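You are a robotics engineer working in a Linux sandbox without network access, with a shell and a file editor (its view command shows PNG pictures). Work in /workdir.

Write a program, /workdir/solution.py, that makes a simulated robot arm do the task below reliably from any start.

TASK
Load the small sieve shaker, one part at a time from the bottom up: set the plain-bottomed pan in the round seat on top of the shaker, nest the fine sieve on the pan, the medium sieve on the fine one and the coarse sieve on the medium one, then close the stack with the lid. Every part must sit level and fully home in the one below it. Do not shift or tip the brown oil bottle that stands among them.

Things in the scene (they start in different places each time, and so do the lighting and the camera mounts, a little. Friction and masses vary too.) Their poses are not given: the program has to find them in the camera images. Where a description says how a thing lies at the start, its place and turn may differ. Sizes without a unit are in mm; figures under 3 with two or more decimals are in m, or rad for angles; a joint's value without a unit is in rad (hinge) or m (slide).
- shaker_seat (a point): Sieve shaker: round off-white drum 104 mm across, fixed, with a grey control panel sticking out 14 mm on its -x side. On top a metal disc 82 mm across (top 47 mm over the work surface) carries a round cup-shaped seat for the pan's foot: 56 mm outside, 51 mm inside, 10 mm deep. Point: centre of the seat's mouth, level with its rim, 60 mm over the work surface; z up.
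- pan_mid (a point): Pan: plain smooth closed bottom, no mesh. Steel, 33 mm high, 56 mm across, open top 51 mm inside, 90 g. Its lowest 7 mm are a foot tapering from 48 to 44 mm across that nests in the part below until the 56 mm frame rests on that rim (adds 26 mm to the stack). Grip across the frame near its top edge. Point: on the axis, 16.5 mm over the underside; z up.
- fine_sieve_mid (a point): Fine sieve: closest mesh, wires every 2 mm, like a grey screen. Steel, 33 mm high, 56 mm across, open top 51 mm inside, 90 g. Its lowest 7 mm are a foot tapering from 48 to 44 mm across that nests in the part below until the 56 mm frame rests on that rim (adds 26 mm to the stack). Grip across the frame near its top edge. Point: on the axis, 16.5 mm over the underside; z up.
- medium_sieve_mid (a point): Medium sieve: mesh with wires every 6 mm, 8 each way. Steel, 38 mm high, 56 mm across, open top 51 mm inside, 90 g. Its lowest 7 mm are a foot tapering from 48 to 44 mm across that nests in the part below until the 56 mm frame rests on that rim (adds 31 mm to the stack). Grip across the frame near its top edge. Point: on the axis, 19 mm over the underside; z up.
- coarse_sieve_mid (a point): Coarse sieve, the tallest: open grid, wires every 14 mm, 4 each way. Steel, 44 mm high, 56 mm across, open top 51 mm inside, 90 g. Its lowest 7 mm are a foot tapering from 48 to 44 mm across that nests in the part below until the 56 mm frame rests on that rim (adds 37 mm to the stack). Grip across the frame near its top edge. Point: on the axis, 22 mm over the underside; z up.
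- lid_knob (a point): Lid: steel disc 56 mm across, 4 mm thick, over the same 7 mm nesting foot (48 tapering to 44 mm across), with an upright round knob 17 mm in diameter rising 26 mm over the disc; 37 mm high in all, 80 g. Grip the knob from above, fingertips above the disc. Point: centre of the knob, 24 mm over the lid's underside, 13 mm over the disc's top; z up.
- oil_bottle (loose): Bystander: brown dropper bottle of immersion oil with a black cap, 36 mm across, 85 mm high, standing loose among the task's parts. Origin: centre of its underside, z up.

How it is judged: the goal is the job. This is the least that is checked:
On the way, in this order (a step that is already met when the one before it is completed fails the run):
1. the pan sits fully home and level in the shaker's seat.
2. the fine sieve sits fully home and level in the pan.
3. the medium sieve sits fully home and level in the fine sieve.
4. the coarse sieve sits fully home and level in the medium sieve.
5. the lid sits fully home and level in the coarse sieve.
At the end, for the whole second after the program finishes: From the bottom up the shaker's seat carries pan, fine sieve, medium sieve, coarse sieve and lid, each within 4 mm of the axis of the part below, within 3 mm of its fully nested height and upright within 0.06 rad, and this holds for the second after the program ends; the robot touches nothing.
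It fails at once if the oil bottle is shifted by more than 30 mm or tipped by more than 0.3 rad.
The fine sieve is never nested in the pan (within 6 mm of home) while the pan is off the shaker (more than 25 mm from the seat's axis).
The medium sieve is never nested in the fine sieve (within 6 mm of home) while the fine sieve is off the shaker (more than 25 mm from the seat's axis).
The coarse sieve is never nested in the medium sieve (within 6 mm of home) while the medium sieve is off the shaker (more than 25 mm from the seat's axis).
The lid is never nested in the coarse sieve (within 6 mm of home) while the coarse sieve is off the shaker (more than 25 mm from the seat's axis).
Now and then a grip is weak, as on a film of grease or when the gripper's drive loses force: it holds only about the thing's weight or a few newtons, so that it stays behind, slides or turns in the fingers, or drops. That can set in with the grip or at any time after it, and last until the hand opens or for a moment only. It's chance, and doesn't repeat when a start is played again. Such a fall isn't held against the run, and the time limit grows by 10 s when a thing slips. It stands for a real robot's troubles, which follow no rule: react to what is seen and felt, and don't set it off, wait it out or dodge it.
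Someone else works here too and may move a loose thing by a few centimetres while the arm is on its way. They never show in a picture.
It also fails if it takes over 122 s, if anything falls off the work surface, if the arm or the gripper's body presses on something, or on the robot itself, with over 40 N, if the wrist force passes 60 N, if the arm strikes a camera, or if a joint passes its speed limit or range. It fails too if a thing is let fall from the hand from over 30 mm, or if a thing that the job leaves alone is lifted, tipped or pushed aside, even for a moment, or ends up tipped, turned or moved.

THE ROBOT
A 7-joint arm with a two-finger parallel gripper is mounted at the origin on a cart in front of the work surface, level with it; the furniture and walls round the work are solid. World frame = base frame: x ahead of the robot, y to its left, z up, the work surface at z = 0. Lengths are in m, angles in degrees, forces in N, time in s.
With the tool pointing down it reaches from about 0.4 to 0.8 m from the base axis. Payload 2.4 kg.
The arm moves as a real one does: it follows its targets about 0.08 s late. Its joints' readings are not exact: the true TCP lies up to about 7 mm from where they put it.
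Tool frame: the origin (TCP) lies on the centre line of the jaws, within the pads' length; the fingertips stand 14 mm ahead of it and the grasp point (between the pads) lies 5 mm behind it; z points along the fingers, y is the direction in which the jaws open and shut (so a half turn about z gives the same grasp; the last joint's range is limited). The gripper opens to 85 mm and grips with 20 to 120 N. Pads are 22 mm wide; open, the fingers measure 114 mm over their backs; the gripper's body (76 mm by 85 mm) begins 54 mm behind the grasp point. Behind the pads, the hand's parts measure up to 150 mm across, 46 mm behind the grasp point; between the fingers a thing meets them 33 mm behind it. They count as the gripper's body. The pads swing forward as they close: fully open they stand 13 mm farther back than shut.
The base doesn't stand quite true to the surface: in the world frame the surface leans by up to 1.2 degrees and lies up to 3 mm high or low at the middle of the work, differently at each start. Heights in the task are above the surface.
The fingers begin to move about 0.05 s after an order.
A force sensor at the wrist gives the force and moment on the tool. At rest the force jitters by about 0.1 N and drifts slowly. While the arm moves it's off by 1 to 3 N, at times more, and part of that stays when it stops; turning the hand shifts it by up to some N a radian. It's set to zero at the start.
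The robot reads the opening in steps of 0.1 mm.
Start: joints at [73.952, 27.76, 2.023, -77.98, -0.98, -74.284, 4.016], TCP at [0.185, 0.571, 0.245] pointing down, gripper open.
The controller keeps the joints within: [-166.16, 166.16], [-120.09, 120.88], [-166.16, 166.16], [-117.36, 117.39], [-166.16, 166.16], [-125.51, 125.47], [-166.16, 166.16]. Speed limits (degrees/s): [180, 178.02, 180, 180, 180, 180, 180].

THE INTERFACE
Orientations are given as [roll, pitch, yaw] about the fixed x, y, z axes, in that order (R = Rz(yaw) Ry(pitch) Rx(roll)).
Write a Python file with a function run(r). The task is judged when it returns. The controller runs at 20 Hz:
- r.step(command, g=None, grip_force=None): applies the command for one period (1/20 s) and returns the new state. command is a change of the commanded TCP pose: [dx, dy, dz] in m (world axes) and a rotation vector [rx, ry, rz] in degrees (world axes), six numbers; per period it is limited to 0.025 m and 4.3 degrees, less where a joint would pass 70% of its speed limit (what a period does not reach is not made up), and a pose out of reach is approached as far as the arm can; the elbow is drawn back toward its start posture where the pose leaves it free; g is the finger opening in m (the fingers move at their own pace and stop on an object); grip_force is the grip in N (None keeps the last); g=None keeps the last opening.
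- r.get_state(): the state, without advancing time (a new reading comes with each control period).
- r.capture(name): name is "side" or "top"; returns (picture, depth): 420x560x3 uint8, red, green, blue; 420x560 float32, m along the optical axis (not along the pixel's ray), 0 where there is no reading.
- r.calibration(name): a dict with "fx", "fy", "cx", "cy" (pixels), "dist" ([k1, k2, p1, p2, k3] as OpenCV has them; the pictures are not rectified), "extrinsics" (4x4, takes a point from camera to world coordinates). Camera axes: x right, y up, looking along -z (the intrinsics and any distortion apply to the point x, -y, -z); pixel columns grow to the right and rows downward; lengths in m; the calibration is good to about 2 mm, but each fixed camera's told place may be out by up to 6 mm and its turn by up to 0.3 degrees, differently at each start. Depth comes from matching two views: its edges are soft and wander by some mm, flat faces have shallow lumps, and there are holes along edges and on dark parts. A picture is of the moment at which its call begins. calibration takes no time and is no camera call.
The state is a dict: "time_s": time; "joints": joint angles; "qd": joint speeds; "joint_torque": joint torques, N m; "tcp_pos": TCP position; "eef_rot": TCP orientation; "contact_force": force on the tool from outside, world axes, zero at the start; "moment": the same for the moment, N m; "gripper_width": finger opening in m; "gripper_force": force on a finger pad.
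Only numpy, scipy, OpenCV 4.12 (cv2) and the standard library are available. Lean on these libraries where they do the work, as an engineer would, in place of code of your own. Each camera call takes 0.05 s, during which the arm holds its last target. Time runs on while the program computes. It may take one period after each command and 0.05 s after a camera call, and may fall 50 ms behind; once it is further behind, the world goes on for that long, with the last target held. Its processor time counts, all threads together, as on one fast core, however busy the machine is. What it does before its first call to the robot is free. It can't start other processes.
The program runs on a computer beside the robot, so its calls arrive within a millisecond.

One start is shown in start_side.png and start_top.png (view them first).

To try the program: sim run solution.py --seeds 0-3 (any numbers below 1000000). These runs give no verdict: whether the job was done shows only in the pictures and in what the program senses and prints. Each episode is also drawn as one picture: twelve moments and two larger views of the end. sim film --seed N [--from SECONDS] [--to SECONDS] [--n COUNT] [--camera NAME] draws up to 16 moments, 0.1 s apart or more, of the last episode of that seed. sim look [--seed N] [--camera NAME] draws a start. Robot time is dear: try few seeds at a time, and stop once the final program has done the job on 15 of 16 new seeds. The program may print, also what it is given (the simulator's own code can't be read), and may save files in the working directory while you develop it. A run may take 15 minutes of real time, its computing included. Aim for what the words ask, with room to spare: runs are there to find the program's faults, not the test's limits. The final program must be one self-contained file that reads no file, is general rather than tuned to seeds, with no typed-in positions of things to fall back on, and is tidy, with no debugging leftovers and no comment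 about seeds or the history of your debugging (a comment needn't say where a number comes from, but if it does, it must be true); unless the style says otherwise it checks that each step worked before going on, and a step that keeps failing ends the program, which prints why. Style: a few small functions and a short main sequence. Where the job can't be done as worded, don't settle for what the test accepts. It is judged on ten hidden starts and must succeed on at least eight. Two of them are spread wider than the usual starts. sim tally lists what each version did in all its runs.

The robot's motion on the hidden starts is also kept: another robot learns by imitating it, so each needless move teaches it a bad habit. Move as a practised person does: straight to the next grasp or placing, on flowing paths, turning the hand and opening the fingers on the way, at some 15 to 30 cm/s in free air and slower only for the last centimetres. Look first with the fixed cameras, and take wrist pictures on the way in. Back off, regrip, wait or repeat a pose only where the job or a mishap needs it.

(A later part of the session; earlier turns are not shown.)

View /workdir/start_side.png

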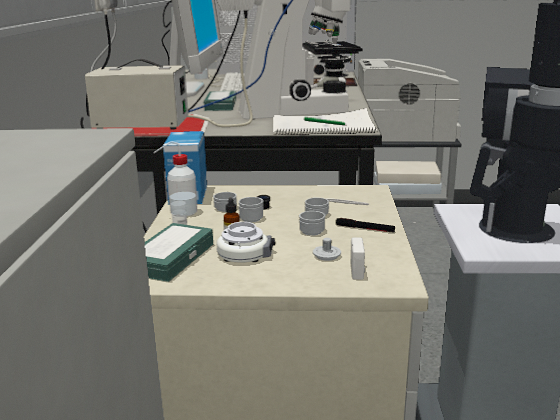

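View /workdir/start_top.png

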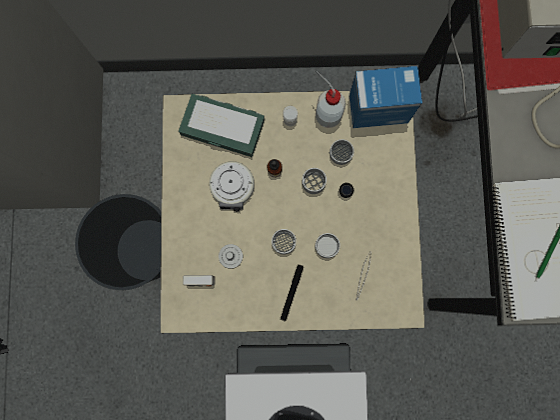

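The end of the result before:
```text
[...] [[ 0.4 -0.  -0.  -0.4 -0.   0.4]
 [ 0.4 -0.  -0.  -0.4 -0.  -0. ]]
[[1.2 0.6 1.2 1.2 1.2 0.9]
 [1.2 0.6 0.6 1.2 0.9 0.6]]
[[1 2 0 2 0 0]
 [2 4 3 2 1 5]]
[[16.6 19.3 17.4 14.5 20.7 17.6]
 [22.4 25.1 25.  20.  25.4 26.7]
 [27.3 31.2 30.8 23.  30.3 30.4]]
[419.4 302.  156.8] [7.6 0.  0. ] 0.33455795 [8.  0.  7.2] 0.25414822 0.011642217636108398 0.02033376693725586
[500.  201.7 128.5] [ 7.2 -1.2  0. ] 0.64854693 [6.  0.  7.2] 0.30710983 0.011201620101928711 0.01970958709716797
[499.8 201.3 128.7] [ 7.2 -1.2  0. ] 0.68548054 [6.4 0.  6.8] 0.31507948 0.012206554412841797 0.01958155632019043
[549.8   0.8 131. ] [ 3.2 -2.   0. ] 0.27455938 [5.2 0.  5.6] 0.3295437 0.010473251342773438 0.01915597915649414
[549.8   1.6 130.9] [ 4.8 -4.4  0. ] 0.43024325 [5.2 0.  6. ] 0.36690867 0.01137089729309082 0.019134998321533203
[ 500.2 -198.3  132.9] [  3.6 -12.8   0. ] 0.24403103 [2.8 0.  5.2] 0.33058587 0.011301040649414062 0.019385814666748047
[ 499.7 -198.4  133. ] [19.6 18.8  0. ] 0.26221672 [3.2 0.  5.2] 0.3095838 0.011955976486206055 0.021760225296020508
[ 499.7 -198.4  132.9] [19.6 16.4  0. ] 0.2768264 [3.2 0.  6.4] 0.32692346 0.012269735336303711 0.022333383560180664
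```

```bash
cd /workdir; sed 's/^CH=2$//; s/CH \*/4 */' vis2.py > solution.py; cat >> solution.py <<'E'

    def to_world(self, point):
        return self.middle + self.lean.apply(point - self.middle)

    def refresh(self):
        """Follow whatever has moved, as far as the top camera sees past the arm."""
        self.top.shoot()
        cloud = self.top.cloud() - self.depth_bias
        clear = ~ndimage.maximum_filter(cloud[..., 2] > .21, 21) & np.isfinite(cloud[..., 2])
        self.cloud[clear] = cloud[clear]
        spots = [s for s in self.circles(.52) if -.015 < self.height(s, cloud) < .035]
        if spots:
            gaps = cdist([self.where[name][:2] for name in self.loose], np.array(spots)[:, :2])
            for i, j in zip(*linear_sum_assignment(np.sqrt(np.minimum(gaps, .08)))):
                if .008 < gaps[i, j] < .08:
                    print("moved", self.loose[i], gaps[i, j]) #DBG
                    self.where[self.loose[i]] = self.centre(self.loose[i], spots[j])

    def obstacles(self, but):
        """Points on everything that stands up from the surface. Depth misses the thin rims."""
        points = self.cloud[(self.cloud[..., 2] > .012) & (self.cloud[..., 2] < .21)]
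        points = points[np.linalg.norm((points - self.where[but])[:, :2], axis=1) > RADIUS + .008]
        rims = [self.top.arc(self.where[n] + SHAPE[n][0][2] * Z, RADIUS) for n in self.loose if n != but]
        return np.vstack([points + .015 * Z, *rims])

    def free_yaw(self, name, tcp, opening, wish):
        """The yaw nearest to the wish that leaves the hand room at tcp."""
        points = self.obstacles(name) - tcp
        points = points[np.linalg.norm(points[:, :2], axis=1) < .12]
        def merit(yaw):
            x, y, z = (points @ Rotation.from_euler("z", yaw, degrees=True).as_matrix()).T
            room = min(np.linalg.norm(np.maximum([abs(x) - thick, abs(y) - wide, low - z], 0), axis=0).min(initial=.022)
                       for thick, wide, low in ((.013, opening / 2 + .015, -.012), (.02, .075, .03), (.038, .043, .059)))
            return room - 1e-4 * abs(yaw - wish)
        yaw = max(range(-90, 91, 10), key=merit)
        print("yaw", name, yaw, round(merit(yaw) + 1e-4 * abs(yaw - wish), 4)) #DBG
        return yaw

    def skyline(self, name, start, end):
        """A height that clears everything near the straight way between two points."""
        points = self.obstacles(name)
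        near = cdist(points[:, :2], np.linspace(start, end, 15)[:, :2]).min(1) < .09
        return points[near, 2].max(initial=.085) + .02


class Arm:
    """Smooth moves in the table frame, corrected for the error between joint readings and cameras."""

    def __init__(self, r, scene):
        self.r, self.scene, self.state = r, scene, r.get_state()
        self.sent = self.state["tcp_pos"], Rotation.from_euler("xyz", self.state["eef_rot"], degrees=True)
        self.path = deque([np.r_[self.reading(), self.state["eef_rot"][2]]] * 6, maxlen=6)
        self.loads = deque(maxlen=3)
        self.opening, self.held = OPEN, None
        self.error, self.spread = np.zeros(6), np.diag([.008] * 3 + [.005] * 3) ** 2

    def reading(self):
        return self.scene.from_world(self.state["tcp_pos"])

    def effect(self, point):
        """How the error (a shift and a small turn) displaces a point."""
        return np.c_[np.eye(3), np.cross(np.eye(3), (point - self.scene.middle) * [1, 1, 0]).T]

    def tcp(self):
        return self.reading() + self.effect(self.reading()) @ self.error

    def learn(self, miss, directions, noise):
        """Kalman update: along these directions the hand was found off by miss."""
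        h = directions @ self.effect(self.reading())
        gain = self.spread @ h.T @ np.linalg.inv(h @ self.spread @ h.T + noise ** 2 * np.eye(len(h)))
        self.error += gain @ directions @ miss
        self.spread -= gain @ h @ self.spread

    def tick(self, pose):
        """Head for pose (x, y, z, yaw) for one period; averaging the path rounds its corners."""
        self.path.append(pose)
        *point, yaw = np.mean(self.path, axis=0)
        point = self.scene.to_world(point)
        turn = self.scene.lean * Rotation.from_euler("xyz", [180, 0, yaw], degrees=True)
        command = np.r_[point - self.sent[0], (turn * self.sent[1].inv()).as_rotvec(degrees=True)]
        self.sent = point, turn
        self.state = self.r.step(command, self.opening, GRIP_FORCE)
        self.loads.append(np.r_[self.state["contact_force"], self.state["moment"]])

    def nudge(self, shift):
        """Shift at once, without smoothing."""
        self.path.extend([pose + np.r_[shift, 0] for pose in self.path])
        self.tick(self.path[-1])

    def move(self, point, yaw=None, speed=FAST, until=lambda: False):
        """Go straight towards point. Returns just before arriving, so that the next move blends in."""
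        start = self.path[-1]
        goal = np.r_[point - self.effect(point) @ self.error, start[3] if yaw is None else yaw]
        seconds = max(np.linalg.norm((goal - start)[:3]) / speed, abs(goal - start)[3] / TURN_RATE)
        for pose in np.linspace(start, goal, int(seconds / PERIOD) + 2)[1:]:
            if until():
                return
            self.tick(pose)

    def settle(self, periods=7):
        for _ in range(periods):
            self.tick(self.path[-1])

    def fingers(self, opening):
        """Move the fingers and wait until they stop."""
        self.opening, widths = opening, []
        while len(widths) < 4 or (np.ptp(widths[-2:]) > .0004 and len(widths) < 40):
            self.settle(1)
            widths.append(self.state["gripper_width"])
        return widths[-1]


def sight_wrist(arm, scene, camera):
    """Learn the arm's error from where the wrist shows in the camera's last picture."""
    tcp = arm.tcp()
    if camera is scene.top:
        radius, bottom, _ = SHAPE["wrist"][0]
        miss, score = camera.match([(camera.arc(tcp + bottom * Z, radius, .5), dark_inside)], (X, Y), .024)
    else:
        miss, score = camera.match(camera.outline("wrist", tcp), (X, Z), .024)
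    print("sight", camera.name, (tcp * 1000).round(), (miss * 1000).round(1), round(score, 2)) #DBG
    if score > (.5 if camera is scene.top else .2):
        arm.learn(miss, null_space([tcp + .15 * Z - camera.pos]).T, .001)


def pick(arm, scene, name):
    grip = (HEIGHT[name] - GRIP_DEPTH) * Z
    opening = min(OPEN, WIDTH[name] + .04)
    start, goal = arm.tcp(), scene.where[name] + grip
    level = scene.skyline(name, start, goal) + FINGERTIPS
    yaw = scene.free_yaw(name, goal, opening, 0)
    arm.opening = opening
    arm.move(np.r_[goal[:2], max(level, start[2]) if name != "pan" else level], yaw,
             until=lambda: (arm.tcp()[1] < .24 if name == "pan" else np.linalg.norm((arm.tcp() - goal)[:2]) < .16))
    scene.refresh()
    sight_wrist(arm, scene, scene.top)
    goal = scene.where[name] + grip
    arm.move(np.r_[goal[:2], level], yaw)
    arm.move(goal + .04 * Z)
    arm.settle()
    scene.side.shoot()
    sight_wrist(arm, scene, scene.side)
    print("part", scene.side.match(scene.side.outline(name, scene.where[name]), (X, Z), .02)) #DBG
    scene.refresh()
    sight_wrist(arm, scene, scene.top)
    arm.move(goal, speed=SLOW)
    arm.settle(5)
    width = arm.fingers(0)
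    if abs(width - WIDTH[name]) > .004:
        raise Mishap(f"the fingers closed to {width * 1000:.0f} mm")


def place(arm, scene, name, home):
    grip = (HEIGHT[name] - GRIP_DEPTH) * Z
    start, goal = arm.tcp(), home + grip
    level = max(scene.skyline(name, start, goal), home[2] + .04) + grip[2]
    yaw = scene.free_yaw(name, goal, WIDTH[name] + .02, 0)
    arm.move(np.r_[start[:2], level])
    arm.move(np.r_[goal[:2], level], yaw)
    arm.move(goal + .018 * Z, speed=SLOW)
    arm.settle()
    scene.side.shoot()
    sight_wrist(arm, scene, scene.side)
    print("held", scene.side.match(scene.side.outline(name, arm.tcp() - grip), (X, Z), .012)) #DBG
    arm.move(goal + .011 * Z, speed=SLOW)
    arm.settle(9)
    zero = np.mean(arm.loads, axis=0)
    for _ in range(30):
        load = arm.loads[-1] - zero
        print("  ", ((arm.tcp() - goal) * 1000).round(1), load.round(2)) #DBG
        if load[2] > 4:
            break
        push = load[:2] - np.clip(load[:2], -.6, .6)
        arm.nudge(np.r_[np.clip(push * .0001, -.0005, .0005), -.0008])
    for _ in range(5):
        arm.settle(1)
        print(" s", ((arm.tcp() - goal) * 1000).round(1), (arm.loads[-1] - zero).round(2)) #DBG
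    scene.side.shoot()
    arm.fingers(WIDTH[name] + .02)
    arm.move(arm.tcp() + .045 * Z)
    arm.settle()
    scene.side.shoot()
    print("seated", scene.side.match(scene.side.outline(name, home), (X, Z), .012)) #DBG


def run(r):
    np.set_printoptions(suppress=True, precision=4) #DBG
    scene = Scene(r)
    arm = Arm(r, scene)
    home = scene.where["shaker"] + (SEAT - FOOT) * Z
    for name in HEIGHT:
        pick(arm, scene, name)
        place(arm, scene, name, home)
        scene.loose.remove(name)
        home = home + (HEIGHT[name] - FOOT) * Z
E
python3 - <<'E'
s=open('solution.py').read()
s=s.replace("def circles(self):","def circles(self, clarity):").replace("(score > .42)","(score > clarity)").replace("self.circles())","self.circles(.42))")
s=s.replace("        curves = [c for name in HEIGHT","        self.loose = list(HEIGHT)\n        curves = [c for name in HEIGHT")
s=s.replace("from scipy.optimize","from scipy.linalg import null_space\nfrom scipy.optimize")
s=s.replace("GREY = np","""WIDTH = {name: 2 * SHAPE[name][-1][0] for name in HEIGHT}
OPEN, FINGERTIPS, GRIP_DEPTH, GRIP_FORCE = .085, .014, .005, 40
PERIOD, FAST, SLOW, TURN_RATE = .05, .26, .08, 70
GREY = np""")
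open('solution.py','w').write(s)
E
cat > rec.txt <<'E'

_run = run
def run(r):
    import pickle, builtins
    log = []
    class W:
        def step(s, *a):
            st = r.step(*a); log.append(('step', a, st)); return st
        def capture(s, n):
            st = r.get_state(); c = r.capture(n); log.append((n, c, st)); return c
        def __getattr__(s, k): return getattr(r, k)
    k = '%.6f' % r.calibration('top')['extrinsics'][0][3]
    builtins.print(k)
    globals()['print'] = lambda *a: builtins.print('%.2f' % r.get_state()['time_s'], *a)
    try: _run(W())
    finally:
        w = W(); w.capture('side'); w.capture('top')
        pickle.dump({'log': log, 'top_cal': r.calibration('top'), 'side_cal': r.calibration('side')}, open('/workdir/data/r_%s.pkl' % k, 'wb'))
E
cat > go.sh <<'E'
cd /workdir; cat solution.py rec.txt > dev.py; sim run dev.py --seeds $1 > run.log; cp run.log run_$1.log
python3 - <<'P'
import re,os
for s,k in re.findall(r'seed (\d+):.*?printed:\s+(\S+)',open('run.log').read(),re.S):
    if os.path.exists(f'data/r_{k}.pkl'): os.rename(f'data/r_{k}.pkl',f'data/r{s}.pkl')
P
E
time bash go.sh 0; cat run.log
```

```text
seed 0: stopped at 18.56 s: the force at the wrist passed 60 N (18.56 s)
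  peaks (forces smoothed over 0.04 s; joint_speed as a share of its limit): {'wrist_N': 61.28, 'joint_speed': 0.34}
  printed:
    0.352351
    0.10 yaw pan 0 0.0211
    1.80 sight top [323. 230. 171.] [ 6.4 -0.8  0. ] 0.59
    3.30 sight side [426. -28.  68.] [-0.8  0.   6.8] 0.25
    3.30 part (array([-0.0004,  0.    ,  0.002 ]), np.float32(0.17038828))
    3.35 sight top [425. -29.  75.] [-2.8 -2.4  0. ] 0.47
    4.55 yaw pan 0 0.0
    6.80 sight side [ 573. -222.   99.] [-1.2  0.  -0.4] 0.37
    6.80 held (array([ 0.0008,  0.    , -0.002 ]), np.float32(0.30020937))
    7.35    [-0.   0.  11.3] [ 0.12 -0.    0.28  0.01 -0.01 -0.01]
    7.40    [ 0.1 -0.  11.5] [-0.07 -0.1   0.41  0.01  0.01 -0.02]
    7.45    [ 0.2 -0.1 11.3] [ 0.02 -0.04  0.35 -0.01 -0.02 -0.  ]
    7.50    [ 0.3 -0.1 10.6] [ 0.01 -0.12  0.31  0.02 -0.01 -0.  ]
    7.55    [ 0.2 -0.   9.7] [ 0.11  0.05  0.11  0.   -0.01 -0.01]
    7.60    [0.1 0.  8.9] [-0.03  0.01  0.01  0.02  0.01 -0.01]
    7.65    [0.1 0.  8. ] [-0.18 -0.17  0.09  0.   -0.01 -0.03]
    7.70    [0.1 0.  7.2] [-0.08  0.03  0.03  0.02  0.   -0.01]
    7.75    [0.1 0.  6.5] [-0.21  0.01  0.15  0.01 -0.01  0.  ]
    7.80    [0.1 0.  5.7] [ 0.05  0.35  0.32  0.06 -0.   -0.01]
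    7.85    [0.1 0.1 4.9] [-0.03  0.58  0.62  0.13  0.    0.  ]
    7.90    [0.2 0.3 4.2] [-0.19  1.21  0.91  0.21  0.02 -0.01]
    7.95    [0.2 0.5 3.4] [-0.27  1.48  1.07  0.27  0.03 -0.02]
    8.00    [0.3 0.6 2.7] [-0.43  1.77  1.29  0.36  0.03  0.01]
    8.05    [0.3 0.8 2. ] [-0.27  2.42  1.27  0.44  0.04 -0.01]
    8.10    [0.4 1.  1.2] [-0.18  2.73  1.8   0.5   0.04 -0.  ]
    8.15    [0.4 1.2 0.5] [-0.51  2.8   1.82  0.54  0.05  0.01]
    8.20    [ 0.5  1.2 -0.2] [-0.33  2.42  2.74  0.51  0.02  0.02]
    8.25    [ 0.6  1.2 -0.8] [-0.15  1.96  2.91  0.49  0.01  0.01]
    8.30    [ 0.6  1.2 -1.6] [ 0.09  1.91  2.81  0.46 -0.01  0.03]
    8.35    [ 0.6  1.2 -1.7] [-4.29  5.6  24.7   1.31  0.67  0.01]
    8.40  s [ 0.7  1.1 -1.7] [-6.79  6.49 28.75  1.46  1.13 -0.04]
    8.45  s [ 0.7  1.1 -1.7] [-5.89  6.18 27.56  1.38  0.97 -0.01]
    8.50  s [ 0.7  1.1 -1.7] [-5.11  5.65 26.09  1.29  0.84 -0.01]
    8.55  s [ 0.7  1.1 -1.7] [-5.28  5.59 26.15  1.29  0.83  0.01]
    8.60  s [ 0.7  1.1 -1.7] [-5.2   5.57 26.14  1.27  0.81 -0.01]
    9.55 seated (array([ 0.0008,  0.    , -0.0024]), np.float32(0.27391776))
    9.55 yaw fine sieve 40 0.022
    9.60 sight top [ 574. -222.  124.] [24.4 10.8  0. ] 0.21
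    10.80 sight side [564. -82.  68.] [ 0.   0.  -0.4] 0.31
    10.80 part (array([ 0.0208,  0.    , -0.0184]), np.float32(0.16823253))
    10.85 sight top [564. -82.  68.] [-1.6 -2.   0. ] 0.26
    11.95 yaw fine sieve 0 0.0085
    13.75 sight side [ 574. -221.  126.] [-1.2  0.   0.4] 0.35
    13.75 held (array([ 0.0036,  0.    , -0.0068]), np.float32(0.16074575))
    14.30    [-0.1  0.1 11.1] [ 0.03  0.04  0.1   0.01 -0.    0.  ]
    14.35    [-0.   0.  10.9] [-0.02 -0.08  0.16 -0.   -0.   -0.  ]
    14.40    [ 0.   0.  10.5] [ 0.14 -0.29  0.06 -0.02 -0.   -0.  ]
    14.45    [ 0.1 -0.  10.1] [-0.06 -0.09 -0.01 -0.    0.01 -0.01]
    14.50    [0.1 0.  9.6] [ 0.03  0.1   0.2   0.   -0.   -0.  ]
    14.55    [0.2 0.  9.1] [-0.04 -0.07  0.1  -0.02  0.   -0.  ]
    14.60    [ 0.2 -0.   8.5] [-0.02  0.05  0.12 -0.01 -0.01 -0.01]
    14.65    [ 0.2 -0.   7.7] [-0.08 -0.19  0.04 -0.   -0.   -0.01]
    14.70    [0.2 0.  6.8] [ 0.05 -0.05 -0.09 -0.   -0.01 -0.01]
    14.75    [0.2 0.  5.9] [-0.08 -0.16  0.06  0.   -0.01 -0.02]
    14.80    [0.1 0.  5. ] [-0.02 -0.09  0.16 -0.02 -0.02  0.  ]
    14.85    [0.1 0.  4.1] [-0.13 -0.11 -0.09  0.    0.   -0.01]
    14.90    [0.1 0.  3.2] [-0.18 -0.22 -0.07 -0.01 -0.   -0.02]
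    14.95    [0.1 0.  2.4] [-0.12 -0.12 -0.05  0.    0.   -0.02]
    15.00    [0.1 0.  1.5] [-0.17 -0.14 -0.08  0.01 -0.01 -0.  ]
    15.05    [0.1 0.  0.7] [-0.14 -0.23  0.26 -0.   -0.01 -0.01]
    15.10    [ 0.1  0.  -0.1] [-0.08  0.2   0.26  0.    0.01 -0.02]
    15.15    [ 0.1  0.  -0.9] [-0.4   0.08 -0.01 -0.    0.01 -0.01]
    15.20    [ 0.1  0.  -1.7] [-0.06 -0.21  0.07  0.01 -0.01 -0.01]
    15.25    [ 0.1  0.  -2.5] [ 0.05  0.07  0.1   0.01  0.   -0.02]
    15.30    [ 0.1  0.  -3.3] [-0.05 -0.13 -0.05  0.    0.01 -0.01]
    15.35    [ 0.1  0.  -4.1] [ 0.05 -0.25 -0.1   0.    0.   -0.02]
    15.40    [ 0.1  0.  -4.9] [-0.04 -0.14  0.11 -0.01 -0.01  0.01]
    15.45    [ 0.1  0.  -5.7] [ 0.13  0.12  0.15  0.01 -0.01 -0.01]
    15.50    [ 0.1  0.  -6.5] [ 0.01 -0.21  0.16  0.01  0.01  0.01]
    15.55    [ 0.1  0.  -7.3] [-0.09 -0.37 -0.14  0.01 -0.   -0.  ]
    15.60    [ 0.1  0.  -8.1] [ 0.16 -0.34  0.11 -0.   -0.01 -0.03]
    15.65    [ 0.1  0.  -8.9] [ 0.34 -0.34 -0.08 -0.01 -0.02 -0.01]
    15.70    [ 0.1  0.  -9.7] [ 0.08  0.02  0.13 -0.    0.01 -0.02]
    15.75    [  0.1   0.  -10.5] [ 0.32 -0.14 -0.04 -0.01 -0.02 -0.02]
    15.85  s [  0.1   0.  -12.1] [-0.01  0.01 -0.07 -0.   -0.   -0.01]
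    15.90  s [ -0.    0.1 -12.5] [-0.01  0.03 -0.19 -0.01  0.01 -0.01]
    15.95  s [ -0.1   0.1 -12.7] [-0.02  0.15  0.07  0.    0.    0.01]
    16.00  s [ -0.    0.1 -12.7] [ 0.02  0.06  0.16  0.02 -0.01 -0.01]
    16.05  s [ -0.    0.1 -12.8] [-0.1  -0.02  0.03 -0.01 -0.   -0.02]
    17.00 seated (array([0.0028, 0.    , 0.0084]), np.float32(0.117550574))
    17.00 yaw medium sieve 30 0.022
    17.05 sight top [ 574. -222.  141.] [  1.2 -11.6   0. ] 0.24
    18.20 sight side [ 431. -218.   73.] [0. 0. 0.] 0.32
    18.20 part (array([ 0.002 ,  0.    , -0.0092]), np.float32(0.14599629))
    18.25 sight top [ 431. -218.   73.] [18.4 -1.6  0. ] 0.2
seed 0 drawn, picture: /workdir/pics/film_50_0.png
1 run

real	1m16.799s
user	0m0.061s
sys	0m0.024s
```

View /workdir/pics/film_50_0.png

```bash
cd /workdir; cat > tr.py <<'E'
import pickle,sys,numpy as np
np.set_printoptions(suppress=True,linewidth=200)
d=pickle.load(open(f'data/r{sys.argv[1]}.pkl','rb'))
for k,a,s in d['log']:
    if float(sys.argv[2])<=s['time_s']<=float(sys.argv[3]):
        print('%.2f'%s['time_s'],*([(s['tcp_pos']*1000).round(1),round(s['eef_rot'][2]),s['contact_force'].round(1),s['moment'].round(2),round(a[1]*1000),round(s['gripper_width']*1000,1),round(s['gripper_force'],1)] if k=='step' else [k]))
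E
cat > sh.py <<'E'
import pickle,sys,numpy as np,cv2
d=pickle.load(open(f'data/r{sys.argv[1]}.pkl','rb'));ims=[]
for k,a,s in d['log']:
    if k!='step' and float(sys.argv[2])<=s['time_s']<=float(sys.argv[3]) and (len(sys.argv)<5 or k==sys.argv[4]):
        im=cv2.resize((a[0][95:315,160:380] if k=='side' else a[0][60:370,130:440])[...,::-1],(480,480),interpolation=cv2.INTER_CUBIC)
        cv2.putText(im,'%.2f'%s['time_s'],(5,20),0,.7,(0,0,255),2);ims.append(im)
ims=ims[:12];ims+=[ims[0]*0]*(-len(ims)%4)
cv2.imwrite('a.png',np.vstack([np.hstack(ims[i:i+4]) for i in range(0,len(ims),4)]))
E
python3 tr.py 0 3.9 4.9; python3 tr.py 0 11.3 13.3;python3 tr.py 0 18.2 19; python3 sh.py 0 3 19
```

View /workdir/a.png

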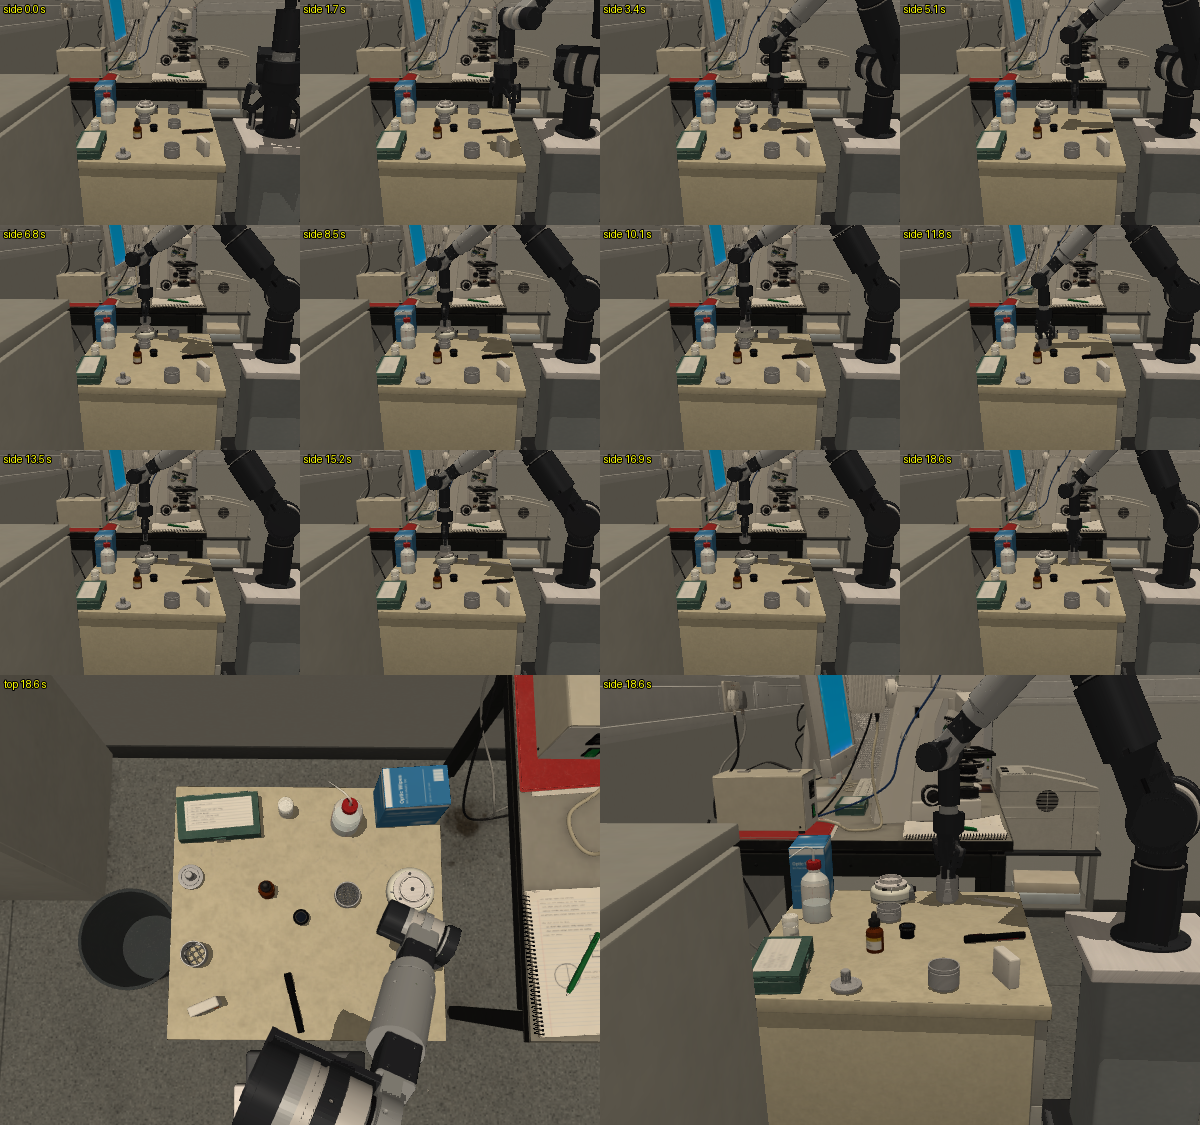

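```text
Traceback (most recent call last):
  File "/workdir/tr.py", line 3, in <module>
    d=pickle.load(open(f'data/r{sys.argv[1]}.pkl','rb'))
                  ~~~~^^^^^^^^^^^^^^^^^^^^^^^^^^^^^^^^^
FileNotFoundError: [Errno 2] No such file or directory: 'data/r0.pkl'
Traceback (most recent call last):
  File "/workdir/tr.py", line 3, in <module>
    d=pickle.load(open(f'data/r{sys.argv[1]}.pkl','rb'))
                  ~~~~^^^^^^^^^^^^^^^^^^^^^^^^^^^^^^^^^
FileNotFoundError: [Errno 2] No such file or directory: 'data/r0.pkl'
Traceback (most recent call last):
  File "/workdir/tr.py", line 3, in <module>
    d=pickle.load(open(f'data/r{sys.argv[1]}.pkl','rb'))
                  ~~~~^^^^^^^^^^^^^^^^^^^^^^^^^^^^^^^^^
FileNotFoundError: [Errno 2] No such file or directory: 'data/r0.pkl'
Traceback (most recent call last):
  File "/workdir/sh.py", line 2, in <module>
    d=pickle.load(open(f'data/r{sys.argv[1]}.pkl','rb'));ims=[]
                  ~~~~^^^^^^^^^^^^^^^^^^^^^^^^^^^^^^^^^
FileNotFoundError: [Errno 2] No such file or directory: 'data/r0.pkl'
```

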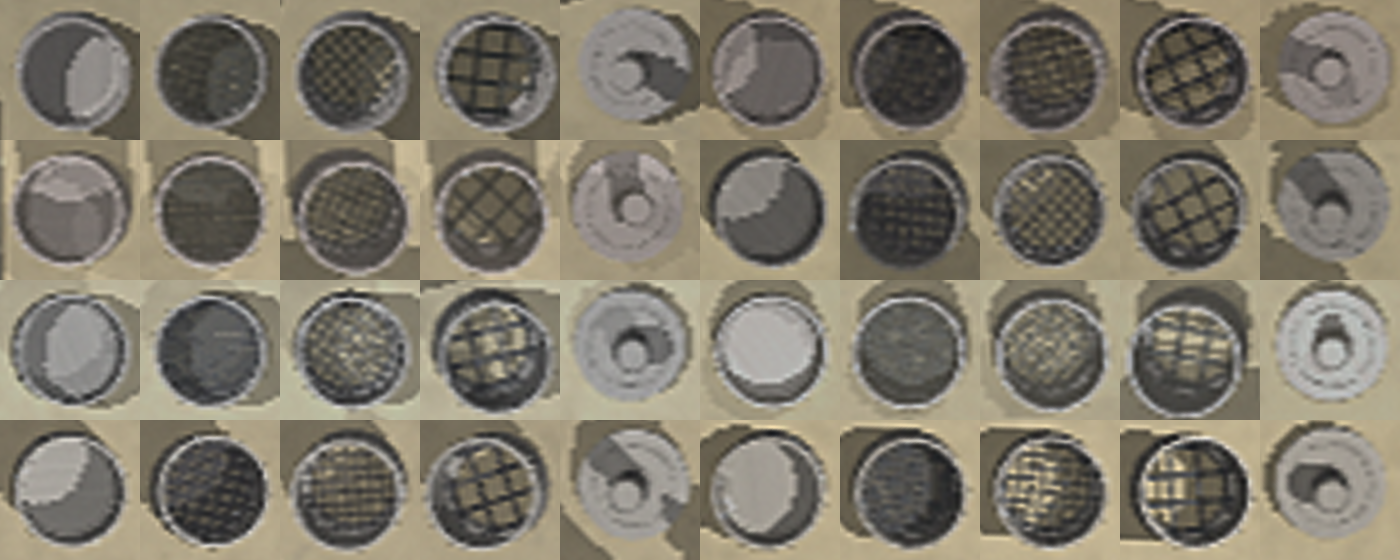

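```bash
cd /workdir; python3 - <<'E'
s=open('rec.txt').read()
s=s.replace("        w = W(); w.capture('side'); w.capture('top')\n","").replace("    try: _run(W())\n","    try: _run(W()); W().capture('side')\n")
open('rec.txt','w').write(s)
s=open('solution.py').read()
head=s[:s.index("    def refresh(self)")].replace("from scipy.spatial.distance","from scipy.spatial import ConvexHull\nfrom scipy.spatial.distance")
head=head.replace("PERIOD, FAST, SLOW, TURN_RATE = .05, .26, .08, 70","PERIOD, FAST, SLOW, CREEP, TURN_RATE = .05, .26, .10, .028, 80")
head=head.replace("        self.loose = list(HEIGHT)\n","        self.loose, self.stack_top = list(HEIGHT), self.where[\"shaker\"] + SEAT * Z\n")
arm=s[s.index("class Arm:"):s.index("def pick(")]
arm=arm.replace("""self.state["moment"]])
""","""self.state["moment"]])
        if self.held and self.state["gripper_width"] < WIDTH[self.held] - .005:
            raise Mishap("it slipped from the fingers")
""")
open('solution.py','w').write(head+'''    def refresh(self, tcp, lost=None):
        """Follow what has moved, as far as the top camera sees past the arm. Returns the parts seen."""
        self.top.shoot()
        cloud = self.top.cloud() - self.depth_bias
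        hidden = (np.isnan(cloud[..., 2]) | ndimage.maximum_filter(cloud[..., 2] > .21, 21)
                  | (np.linalg.norm(self.top.pixels - self.top.project(tcp + .04 * Z), axis=2) < 55))
        self.cloud[~hidden] = cloud[~hidden]
        spots = [s for s in self.circles(.47) if -.015 < self.height(s, cloud) < .035]
        gaps = cdist([self.where[name][:2] for name in self.loose], np.reshape(spots, (-1, 3))[:, :2])
        reach = np.array([[1 if name == lost else .08] for name in self.loose])
        seen = []
        for i, j in zip(*linear_sum_assignment(np.sqrt(np.minimum(gaps, .08)))):
            if gaps[i, j] < reach[i]:
                seen.append(self.loose[i])
                if gaps[i, j] > .009 or self.loose[i] == lost:
                    print("moved", self.loose[i], gaps[i, j]) #DBG
                    self.where[self.loose[i]] = self.centre(self.loose[i], spots[j])
        return seen

    def obstacles(self, but):
        """Points on top of all that stands on the surface. Depth flattens peaks and misses thin rims."""
        points = self.cloud[(self.cloud[..., 2] > .012) & (self.cloud[..., 2] < .21)] + .015 * Z
        tops = [self.where[name] + SHAPE[name][0][2] * Z for name in self.loose if name != but]
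        return np.vstack([points] + [self.top.arc(top, RADIUS) for top in tops + [self.stack_top + .01 * Z]])

    def free_yaw(self, name, tcp, opening, own_radius):
        """The smallest yaw that leaves fingers, knuckles and body room at tcp."""
        points = self.obstacles(name) - tcp
        distance = np.linalg.norm(points[:, :2], axis=1)
        points = points[(distance > own_radius) & (distance < .11)]
        def room(yaw):
            x, y, z = Rotation.from_euler("z", -yaw, degrees=True).apply(points).T
            return min(np.linalg.norm(np.maximum([abs(x) - thick, abs(y) - wide, low - z], 0), axis=0).min(initial=.025)
                       for thick, wide, low in ((.003, opening / 2 + .005, 0), (.01, .065, .04), (.028, .033, .07))) - .01
        yaw = max(range(-90, 91, 10), key=lambda yaw: room(yaw) - 5e-5 * abs(yaw))
        print("yaw", name, yaw, round(room(yaw), 4), round(room(0), 4)) #DBG
        return yaw

    def route(self, name, start, end, hang):
        """Waypoints from above start to above end, like a string pulled taut over the obstacles."""
        points, line = self.obstacles(name), np.linspace(start, end, 20)
        near = cdist(line[:, :2], points[:, :2]) < .09
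        line[:, 2] = np.maximum(line[:, 2], np.where(near, points[:, 2], .05).max(1) + hang + .02)
        hull = ConvexHull(np.r_[np.c_[np.arange(20), line[:, 2]], [[0, 0], [19, 0]]])
        return line[np.sort(hull.vertices)[:-2]]


'''+arm+'''def travel(arm, scene, name, end, yaw, until=lambda: False):
    """Go over the obstacles to a point above end, turning the hand on the way."""
    route = scene.route(name, arm.tcp(), end, HEIGHT[name] - GRIP_DEPTH if arm.held else FINGERTIPS)
    covered = np.linalg.norm((route - route[0])[:, :2], axis=1)
    for point, turn in zip(route, np.interp(covered, covered[[0, -1]], [arm.path[-1][3], yaw])):
        arm.move(point, turn, until=until)


def pick(arm, scene, name):
    grip = (HEIGHT[name] - GRIP_DEPTH) * Z
    opening = min(OPEN, WIDTH[name] + .04)

    def approach(**options):
        goal = scene.where[name] + grip
        travel(arm, scene, name, goal + .07 * Z, scene.free_yaw(name, goal, opening, RADIUS + .008), **options)

    arm.opening = opening
    if not arm.error.any():
        approach(until=lambda: arm.tcp()[1] < .24)
    else:
        approach(until=lambda: np.linalg.norm((arm.tcp() - scene.where[name])[:2]) < .16)
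    print("seen", name in scene.refresh(arm.tcp())) #DBG
    sight_wrist(arm, scene, scene.top)
    approach()
    goal = scene.where[name] + grip
    arm.move(goal + .04 * Z, speed=SLOW)
    scene.side.shoot()
    sight_wrist(arm, scene, scene.side)
    print("part", scene.side.match(scene.side.outline(name, scene.where[name]), (X, Z), .004), scene.side.match(scene.side.outline(name, scene.where[name]), (X, Y), .05)) #DBG
    arm.move(goal + .02 * Z, speed=SLOW)
    arm.settle(4)
    scene.side.shoot() #DBG
    scene.top.shoot() #DBG
    zero = np.mean(arm.loads, axis=0)[2]
    arm.move(goal, speed=CREEP, until=lambda: arm.loads[-1][2] > zero + 5)
    if arm.loads[-1][2] > zero + 5:
        arm.nudge(.01 * Z)
        raise Mishap("a finger landed on something")
    arm.settle(2)
    width = arm.fingers(0)
    if abs(width - WIDTH[name]) > .004:
        raise Mishap(f"the fingers closed to {width * 1000:.0f} mm")
    arm.held = name


def lower(arm, goal):
    """Let the held part down, giving way sideways, until it rests. Returns the load on it."""
    zero = np.mean(arm.loads, axis=0)
    for _ in range(60):
        load, left = arm.loads[-1] - zero, (arm.tcp() - goal)[2]
        if load[2] > 5 or left < -.005:
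            break
        push = load[:2] - np.clip(load[:2], -.6, .6)
        arm.nudge(np.r_[np.clip(push * .0002, -.0005, .0005), -.0008 if left > .003 else -.0005])
    print("  rest", ((arm.tcp() - goal) * 1000).round(1), load.round(2)) #DBG
    arm.nudge(.001 * Z)
    return load, left


def place(arm, scene, name):
    grip = (HEIGHT[name] - GRIP_DEPTH) * Z
    goal = scene.stack_top - FOOT * Z + grip
    travel(arm, scene, name, goal, scene.free_yaw(name, goal, WIDTH[name] + .02, .058))
    arm.move(goal + .012 * Z, speed=SLOW)
    arm.settle(3)
    scene.side.shoot()
    sight_wrist(arm, scene, scene.side)
    print("held", scene.side.match(scene.side.outline(name, arm.tcp() - grip), (X, Z), .012)) #DBG
    for _ in range(4):
        arm.move(goal + .011 * Z, speed=SLOW)
        arm.settle(5)
        load, left = lower(arm, goal)
        if left < FOOT / 2:
            break
        lever = np.cross(Z, load[3:]) - (.157 + grip[2]) * load[:3] * [1, 1, 0]
        goal = goal - .003 * lever / np.linalg.norm(lever)
        arm.nudge(.002 * Z)
    arm.held = None
    arm.fingers(WIDTH[name] + .02)
    arm.move(goal + .06 * Z)
    arm.settle(3)


def seated(scene, name):
    scene.side.shoot()
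    miss, score = scene.side.match(scene.side.outline(name, scene.stack_top - FOOT * Z), (X, Z), .012)
    print("seated", miss, score) #DBG
    return score > .18 and abs(miss).max() < .0045


def look_again(arm, scene, name):
    """After a mishap: let go, draw the arm out of the top camera's view and find the part."""
    arm.held = None
    arm.path.extend([np.mean(arm.path, axis=0)] * 6)
    travel(arm, scene, name, np.array([.3, np.copysign(.25, arm.tcp()[1]), .15]), 0)
    arm.settle()
    return name in scene.refresh(arm.tcp(), lost=name)


def stack(arm, scene, name):
    for _ in range(4):
        try:
            pick(arm, scene, name)
            place(arm, scene, name)
            if seated(scene, name):
                return
            raise Mishap("it does not look seated")
        except Mishap as trouble:
            print(f"{name}: {trouble}")
        if not look_again(arm, scene, name):
            if seated(scene, name):
                return
            raise Mishap(f"the {name} is neither seated nor standing on the work surface")
    raise Mishap(f"the {name} could not be stacked in four tries")


def run(r):
    np.set_printoptions(suppress=True, precision=4, legacy="1.25") #DBG
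    try:
        scene = Scene(r)
        print("shaker", scene.where["shaker"], scene.side.match(scene.side.outline("shaker", scene.where["shaker"]), (X, Z), .006)) #DBG
        arm = Arm(r, scene)
        for name in HEIGHT:
            stack(arm, scene, name)
            scene.loose.remove(name)
            scene.stack_top += (HEIGHT[name] - FOOT) * Z
    except Mishap as trouble:
        print(f"Stopped: {trouble}")
''')
E
time bash go.sh 0-3; cat run.log
```

```text
seed 0: ran (34.7 s, 0.05 s of it while the program computed)
  peaks (forces smoothed over 0.04 s; joint_speed as a share of its limit): {'wrist_N': 17.06, 'joint_speed': 0.33}
  printed:
    0.352351
    0.10 shaker [ 0.5733 -0.222   0.    ] (array([ 0.002 ,  0.    , -0.0008]), 0.2205728)
    0.10 yaw pan 0 0.015 0.015
    1.85 seen True
    1.85 sight top [323. 230. 159.] [ 6.  -0.8  0. ] 0.62
    1.85 yaw pan 0 0.015 0.015
    3.50 sight side [426. -29.  88.] [-1.2  0.   6.8] 0.26
    3.50 part (array([-0.0004,  0.    ,  0.002 ]), 0.1793474) (array([-0.0004, -0.0048,  0.    ]), 0.17959788)
    5.30 yaw pan 0 0.015 0.015
    7.15 sight side [ 573. -221.  100.] [-0.8  0.   0. ] 0.39
    7.15 held (array([ 0.0008,  0.    , -0.0028]), 0.31431937)
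    8.25   rest [0.3 1.3 0.8] [-1.25  2.12  7.84  0.54  0.18  0.01]
    9.05 seated [ 0.0012  0.     -0.0024] 0.28408343
    9.05 yaw fine sieve 0 0.015 0.015
    9.10 seen True
    9.10 sight top [ 573. -222.  127.] [  2.4 -15.2   0. ] 0.2
    9.10 yaw fine sieve 0 0.015 0.015
    10.15 sight side [565. -82.  88.] [ 0.4  0.  -0.4] 0.35
    10.15 part (array([ 0.0012,  0.    , -0.0008]), 0.1300601) (array([0.0144, 0.048 , 0.    ]), 0.16640222)
    11.85 yaw fine sieve 0 0.015 0.015
    13.30 sight side [ 574. -222.  126.] [-0.8  0.  -0.4] 0.34
    13.30 held (array([ 0.0004,  0.    , -0.0024]), 0.2620872)
    14.40   rest [0.1 0.  0.7] [-1.28  1.2   8.98  0.31  0.24 -0.  ]
    15.20 seated [ 0.0008  0.     -0.002 ] 0.31117064
    15.20 yaw medium sieve 30 0.015 -0.001
    15.25 seen False
    15.25 sight top [ 573. -222.  153.] [  1.6 -10.8   0. ] 0.24
    15.25 yaw medium sieve 30 0.015 -0.001
    16.35 sight side [ 432. -217.   94.] [-0.4  0.  -0.4] 0.26
    16.35 part (array([0.0012, 0.    , 0.0008]), 0.13284929) (array([-0.0388, -0.0416,  0.    ]), 0.1609829)
    18.05 yaw medium sieve 0 0.015 0.015
    19.55 sight side [ 574. -222.  158.] [0.4 0.  0.4] 0.37
    19.55 held (array([0.0036, 0.    , 0.0012]), 0.15213066)
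    20.60   rest [0.  0.  0.9] [ 0.15  0.7   5.31  0.25  0.04 -0.  ]
    21.40 seated [ 0.002  0.    -0.002] 0.28851014
    21.40 yaw coarse sieve 0 0.015 0.015
    23.05 seen False
    23.05 sight top [475. 107. 140.] [ 0.4 -0.4  0. ] 0.58
    23.05 yaw coarse sieve 0 0.015 0.015
    24.25 sight side [433. 252.  97.] [0.8 0.  0.8] 0.28
    24.25 part (array([-0.    ,  0.    ,  0.0028]), 0.17507918) (array([ 0.    , -0.0052,  0.    ]), 0.17381749)
    26.00 yaw coarse sieve 0 0.015 0.015
    28.75 sight side [ 574. -221.  193.] [ 0.4  0.  -0.8] 0.39
    28.75 held (array([-0.0004,  0.    ,  0.0024]), 0.15839785)
    29.50   rest [ 0.2 -0.1  6.1] [-0.71  1.04  7.3   0.18  0.31 -0.03]
    30.85   rest [ 0.2  0.1 -0.1] [-0.99  0.8   7.71  0.32  0.18 -0.  ]
    31.65 seated [0.002  0.     0.0024] 0.13862814
    31.65 coarse sieve: it does not look seated
    33.30 seated [ 0.0016  0.     -0.0084] 0.18538617
    33.30 Stopped: the coarse sieve is neither seated nor standing on the work surface
seed 1: ran (47.41 s, 0.06 s of it while the program computed)
  peaks (forces smoothed over 0.04 s; joint_speed as a share of its limit): {'wrist_N': 12.97, 'joint_speed': 0.31}
  printed:
    0.374236
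    0.10 shaker [0.4189 0.2063 0.    ] (array([0.0016, 0.    , 0.0004]), 0.2873325)
    0.10 yaw pan 0 0.015 0.015
    2.40 seen False
    2.40 sight top [567. 252. 112.] [0.  3.6 0. ] 0.62
    2.40 yaw pan 0 0.015 0.015
    3.15 sight side [604. 224.  88.] [-3.2  0.   7.2] 0.27
    3.15 part (array([-0.0004,  0.    ,  0.0012]), 0.17726277) (array([ 0.    , -0.0024,  0.    ]), 0.17704067)
    4.95 yaw pan 0 0.015 0.015
    6.60 sight side [420. 207. 100.] [ 0.4  0.  -1.6] 0.24
    6.60 held (array([ 0.0008,  0.    , -0.0004]), 0.19123937)
    7.70   rest [0.2 0.3 0.9] [-1.32  0.09 13.64 -0.2   0.3   0.02]
    8.50 seated [0.0012 0.     0.0004] 0.19905339
    8.50 yaw fine sieve -20 0.015 0.0035
    9.55 seen True
    9.55 sight top [508.  49. 121.] [-1.6  0.   0. ] 0.5
    9.55 yaw fine sieve -80 0.015 0.0008
    10.95 sight side [587. -90.  89.] [-2.8  0.  -0.4] 0.35
    10.95 part (array([-0.0012,  0.    ,  0.0016]), 0.15671586) (array([-0.0004, -0.0048,  0.    ]), 0.15650709)
    12.65 yaw fine sieve 0 0.015 0.015
    14.85 sight side [419. 206. 125.] [ 1.6  0.  -0.4] 0.24
    14.85 held (array([0.0024, 0.    , 0.0008]), 0.19031514)
    16.10   rest [ 0.4  0.3 -0.3] [-1.71 -0.37 10.28 -0.04  0.36 -0.01]
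    16.90 seated [0.0028 0.     0.0012] 0.18246068
    16.90 yaw medium sieve -30 0.015 0.012
    17.40 seen True
    17.40 sight top [449. 168. 156.] [-0.4  0.   0. ] 0.56
    17.40 yaw medium sieve 0 0.015 0.015
    18.75 sight side [543.  43.  92.] [-2.8  0.   0. ] 0.27
    18.75 part (array([0.0012, 0.    , 0.0004]), 0.2083505) (array([ 0.0012, -0.0008,  0.    ]), 0.2082198)
    20.45 yaw medium sieve 0 0.015 0.015
    22.20 sight side [419. 208. 158.] [0.4 0.  0. ] 0.25
    22.20 held (array([ 0.0004,  0.    , -0.002 ]), 0.13640743)
    23.30   rest [0.2 0.2 1. ] [-1.23  0.59 11.79 -0.02  0.3   0.  ]
    24.10 seated [0.0016 0.     0.0012] 0.16974348
    24.10 medium sieve: it does not look seated
    25.15 seated [ 0.0016  0.     -0.0008] 0.26417097
    25.15 yaw coarse sieve 0 0.015 0.015
    26.85 seen True
    26.85 sight top [448. -44. 147.] [-0.4 -1.2  0. ] 0.38
    26.85 yaw coarse sieve 0 0.015 0.015
    28.05 sight side [ 517. -176.   97.] [-0.4  0.   0.4] 0.38
    28.05 part (array([ 0.0004,  0.    , -0.0016]), 0.15774904) (array([0.    , 0.0044, 0.    ]), 0.15899189)
    29.80 yaw coarse sieve 0 0.015 0.015
    32.15 sight side [419. 207. 195.] [ 0.8  0.  -0.8] 0.27
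    32.15 held (array([ 0.0016,  0.    , -0.002 ]), 0.18803443)
    33.40   rest [ 0.3  0.2 -0.5] [-0.51 -0.54  7.32 -0.21  0.15  0.01]
    34.20 seated [ 0.0016  0.     -0.0104] 0.13234854
    34.20 coarse sieve: it does not look seated
    35.40 seated [ 0.0016  0.     -0.0016] 0.23684067
    35.40 yaw lid 20 0.015 0.0063
    37.45 seen True
    37.45 sight top [526. -50. 161.] [0.4 0.  0. ] 0.4
    37.45 yaw lid 20 0.015 0.0063
    38.65 sight side [ 618. -171.   92.] [0.4 0.  0.4] 0.34
    38.65 part (array([-0.0008,  0.    , -0.0012]), 0.14443018) (array([-0.0004,  0.0036,  0.    ]), 0.1456215)
    40.45 yaw lid 0 0.015 0.015
    43.00 sight side [419. 207. 226.] [ 0.   0.  21.6] 0.29
    43.00 held (array([-0.    ,  0.    , -0.0048]), 0.24340971)
    43.95   rest [0.3 0.3 2.9] [-0.53 -0.75 12.01 -0.16  0.22 -0.01]
    44.75 seated [0.0012 0.     0.0024] 0.17362896
    44.75 lid: it does not look seated
    46.00 seated [ 0.0008  0.     -0.002 ] 0.21061
seed 2: ran (15.9 s, 0.05 s of it while the program computed)
  peaks (forces smoothed over 0.04 s; joint_speed as a share of its limit): {'wrist_N': 13.22, 'joint_speed': 0.23}; upsets: ['pan was moved 19 mm at 3.0 s']
  printed:
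    0.333031
    0.10 shaker [ 0.6125 -0.1479  0.    ] (array([0.002, 0.   , 0.004]), 0.10869306)
    0.10 yaw pan 70 0.015 0.002
    1.95 moved coarse sieve 0.028034467616814874
    1.95 seen True
    1.95 sight top [384. 230. 168.] [6.4 0.4 0. ] 0.42
    1.95 yaw pan -20 0.015 0.0049
    3.90 sight side [548. -57.  88.] [ 2.4  0.  12. ] 0.35
    3.90 part (array([0.0044, 0.    , 0.0016]), 0.09005857) (array([ 0.0176, -0.0092,  0.    ]), 0.23284246)
    5.75 yaw pan 0 0.015 0.015
    8.30 sight side [ 612. -147.  100.] [ 0.8  0.  -0.4] 0.36
    8.30 held (array([-0.0124,  0.    ,  0.0044]), 0.0915938)
    9.00   rest [0.3 0.2 7.1] [-2.09  0.92 11.34  0.24  0.09  0.03]
    9.85   rest [0.4 0.2 7. ] [-2.6   1.24 14.37  0.3   0.15  0.03]
    10.75   rest [0.3 0.2 7. ] [-2.28  1.66 14.08  0.19  0.14  0.03]
    11.65   rest [0.3 0.2 6.9] [-2.09  0.81 12.6   0.14  0.07  0.01]
    12.50 seated [-0.0004  0.     -0.0084] 0.10278011
    12.50 pan: it does not look seated
    14.45 moved coarse sieve 0.03420068760091815
    14.50 seated [-0.01    0.     -0.0084] 0.11254094
    14.50 Stopped: the pan is neither seated nor standing on the work surface
seed 3: ran (52.38 s, 0.07 s of it while the program computed)
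  peaks (forces smoothed over 0.04 s; joint_speed as a share of its limit): {'wrist_N': 22.37, 'joint_speed': 0.26}; upsets: ['pan was moved 25 mm at 1.6 s']
  printed:
    0.325716
    0.10 shaker [ 0.6457 -0.0919  0.    ] (array([0.0004, 0.    , 0.0008]), 0.43659538)
    0.10 yaw pan -20 0.015 0.0049
    1.95 moved pan 0.0236304887803871
    1.95 seen True
    1.95 sight top [392. 236. 160.] [ 2.  -6.4  0. ] 0.49
    1.95 yaw pan -30 0.015 0.0039
    3.35 sight side [469. 110.  87.] [ 0.   0.  12.8] 0.24
    3.35 part (array([0.0004, 0.    , 0.0016]), 0.17709723) (array([ 0.0008, -0.0032,  0.    ]), 0.1775219)
    5.20 yaw pan 0 0.015 0.015
    7.65 sight side [645. -91.  99.] [-1.2  0.   2.4] 0.28
    7.65 held (array([-0.0044,  0.    , -0.0012]), 0.18363953)
    8.30   rest [0.3 0.3 7.4] [-2.17  2.07 12.38  0.15  0.47 -0.05]
    9.10   rest [0.5 0.2 7.2] [-0.19  1.    8.05  0.05  0.14 -0.02]
    10.25   rest [0.2 0.3 0.9] [-1.43  0.73  7.91  0.32  0.24  0.03]
    11.05 seated [-0.0008  0.      0.0028] 0.1273152
    11.05 pan: it does not look seated
    13.10 seated [-0.0004  0.     -0.    ] 0.28141767
    13.10 yaw fine sieve 0 0.015 0.015
    13.85 seen False
    13.85 sight top [ 414. -254.  128.] [22.4  4.8  0. ] 0.25
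    13.85 yaw fine sieve 0 0.015 0.015
    15.00 sight side [ 563. -259.   88.] [-2.8  0.   1.2] 0.37
    15.00 part (array([-0.    ,  0.    , -0.0036]), 0.14041339) (array([0.0444, 0.0404, 0.    ]), 0.1491455)
    16.75 yaw fine sieve 0 0.015 0.015
    18.60 sight side [645. -92. 124.] [-1.2  0.  -0.8] 0.29
    18.60 held (array([-0.0004,  0.    , -0.    ]), 0.21781991)
    19.30   rest [0.3 0.6 6.3] [-0.76 -0.11  5.9  -0.15  0.14 -0.02]
    20.60   rest [ 0.3  0.7 -0.4] [-1.11  0.99  5.98  0.23  0.18  0.  ]
    21.40 seated [-0.0004  0.     -0.0012] 0.2124209
    21.40 yaw medium sieve 0 0.015 0.015
    22.25 seen True
    22.25 sight top [ 524. -142.  149.] [ 0.  -3.2  0. ] 0.39
    22.25 yaw medium sieve 0 0.015 0.015
    23.45 sight side [ 382. -206.   94.] [-0.8  0.   0.4] 0.3
    23.45 part (array([ 0.0004,  0.    , -0.0036]), 0.13932915) (array([0.0004, 0.0092, 0.    ]), 0.14058481)
    25.20 yaw medium sieve 0 0.015 0.015
    27.30 sight side [645. -91. 156.] [0.4 0.  0.8] 0.33
    27.30 held (array([-0.0008,  0.    , -0.    ]), 0.30465254)
    27.95   rest [0.1 0.2 6.9] [-0.4  -0.36  6.16 -0.18  0.09 -0.02]
    29.20   rest [0.3 0.7 0. ] [-1.54  1.74  7.1   0.36  0.27  0.02]
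    30.00 seated [ 0.0012  0.     -0.0008] 0.2926791
    30.00 yaw coarse sieve 0 0.015 0.015
    30.55 seen False
    30.55 sight top [582. -89. 186.] [ 2.  -8.8  0. ] 0.26
    30.55 yaw coarse sieve 0 0.015 0.015
    31.85 sight side [433. -90.  97.] [ 0.   0.  -0.8] 0.27
    31.85 part (array([-0.0008,  0.    ,  0.002 ]), 0.21621794) (array([-0.0004, -0.0048,  0.    ]), 0.21711873)
    33.55 yaw coarse sieve 0 0.015 0.015
    35.35 sight side [646. -91. 194.] [1.2 0.  0. ] 0.42
    35.35 held (array([-0.0016,  0.    ,  0.0044]), 0.17401364)
    36.00   rest [0.1 0.1 7.1] [-0.39 -0.15  6.51 -0.18  0.15 -0.  ]
    37.20   rest [0.2 0.6 0.3] [-0.57  1.18  6.03  0.24  0.15 -0.  ]
    38.00 seated [0.012  0.     0.0052] 0.21696302
    38.00 coarse sieve: it does not look seated
    40.00 seated [0.0004 0.     0.0012] 0.31723124
    40.00 yaw lid 0 0.015 0.015
    41.55 seen False
    41.55 sight top [524. -14. 129.] [  1.2 -11.6   0. ] 0.4
    41.55 yaw lid 0 0.015 0.015
    42.90 sight side [631.  96.  92.] [0.4 0.  0. ] 0.29
    42.90 part (array([ 0.002 ,  0.    , -0.0016]), 0.15836795) (array([0.002 , 0.0032, 0.    ]), 0.15923128)
    44.70 yaw lid 0 0.015 0.015
    46.60 sight side [646. -93. 224.] [0.  0.  3.2] 0.5
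    46.60 held (array([ 0.004 ,  0.    , -0.0036]), 0.106431)
    47.10   rest [0.4 0.5 9.9] [-0.49 -0.51  7.13 -0.24  0.08 -0.01]
    48.10   rest [0.4 1.5 3.4] [-0.64  1.59  6.81  0.47  0.01  0.  ]
    48.90 seated [-0.0004  0.     -0.0004] 0.17403173
    48.90 lid: it does not look seated
    50.95 seated [-0.0004  0.      0.0012] 0.25677273
seed 0 drawn, picture: /workdir/pics/film_54_0.png
seed 1 drawn, picture: /workdir/pics/film_54_1.png
seed 2 drawn, picture: /workdir/pics/film_54_2.png
seed 3 drawn, picture: /workdir/pics/film_54_3.png
4 run

real	2m59.377s
user	0m0.077s
sys	0m0.026s
```

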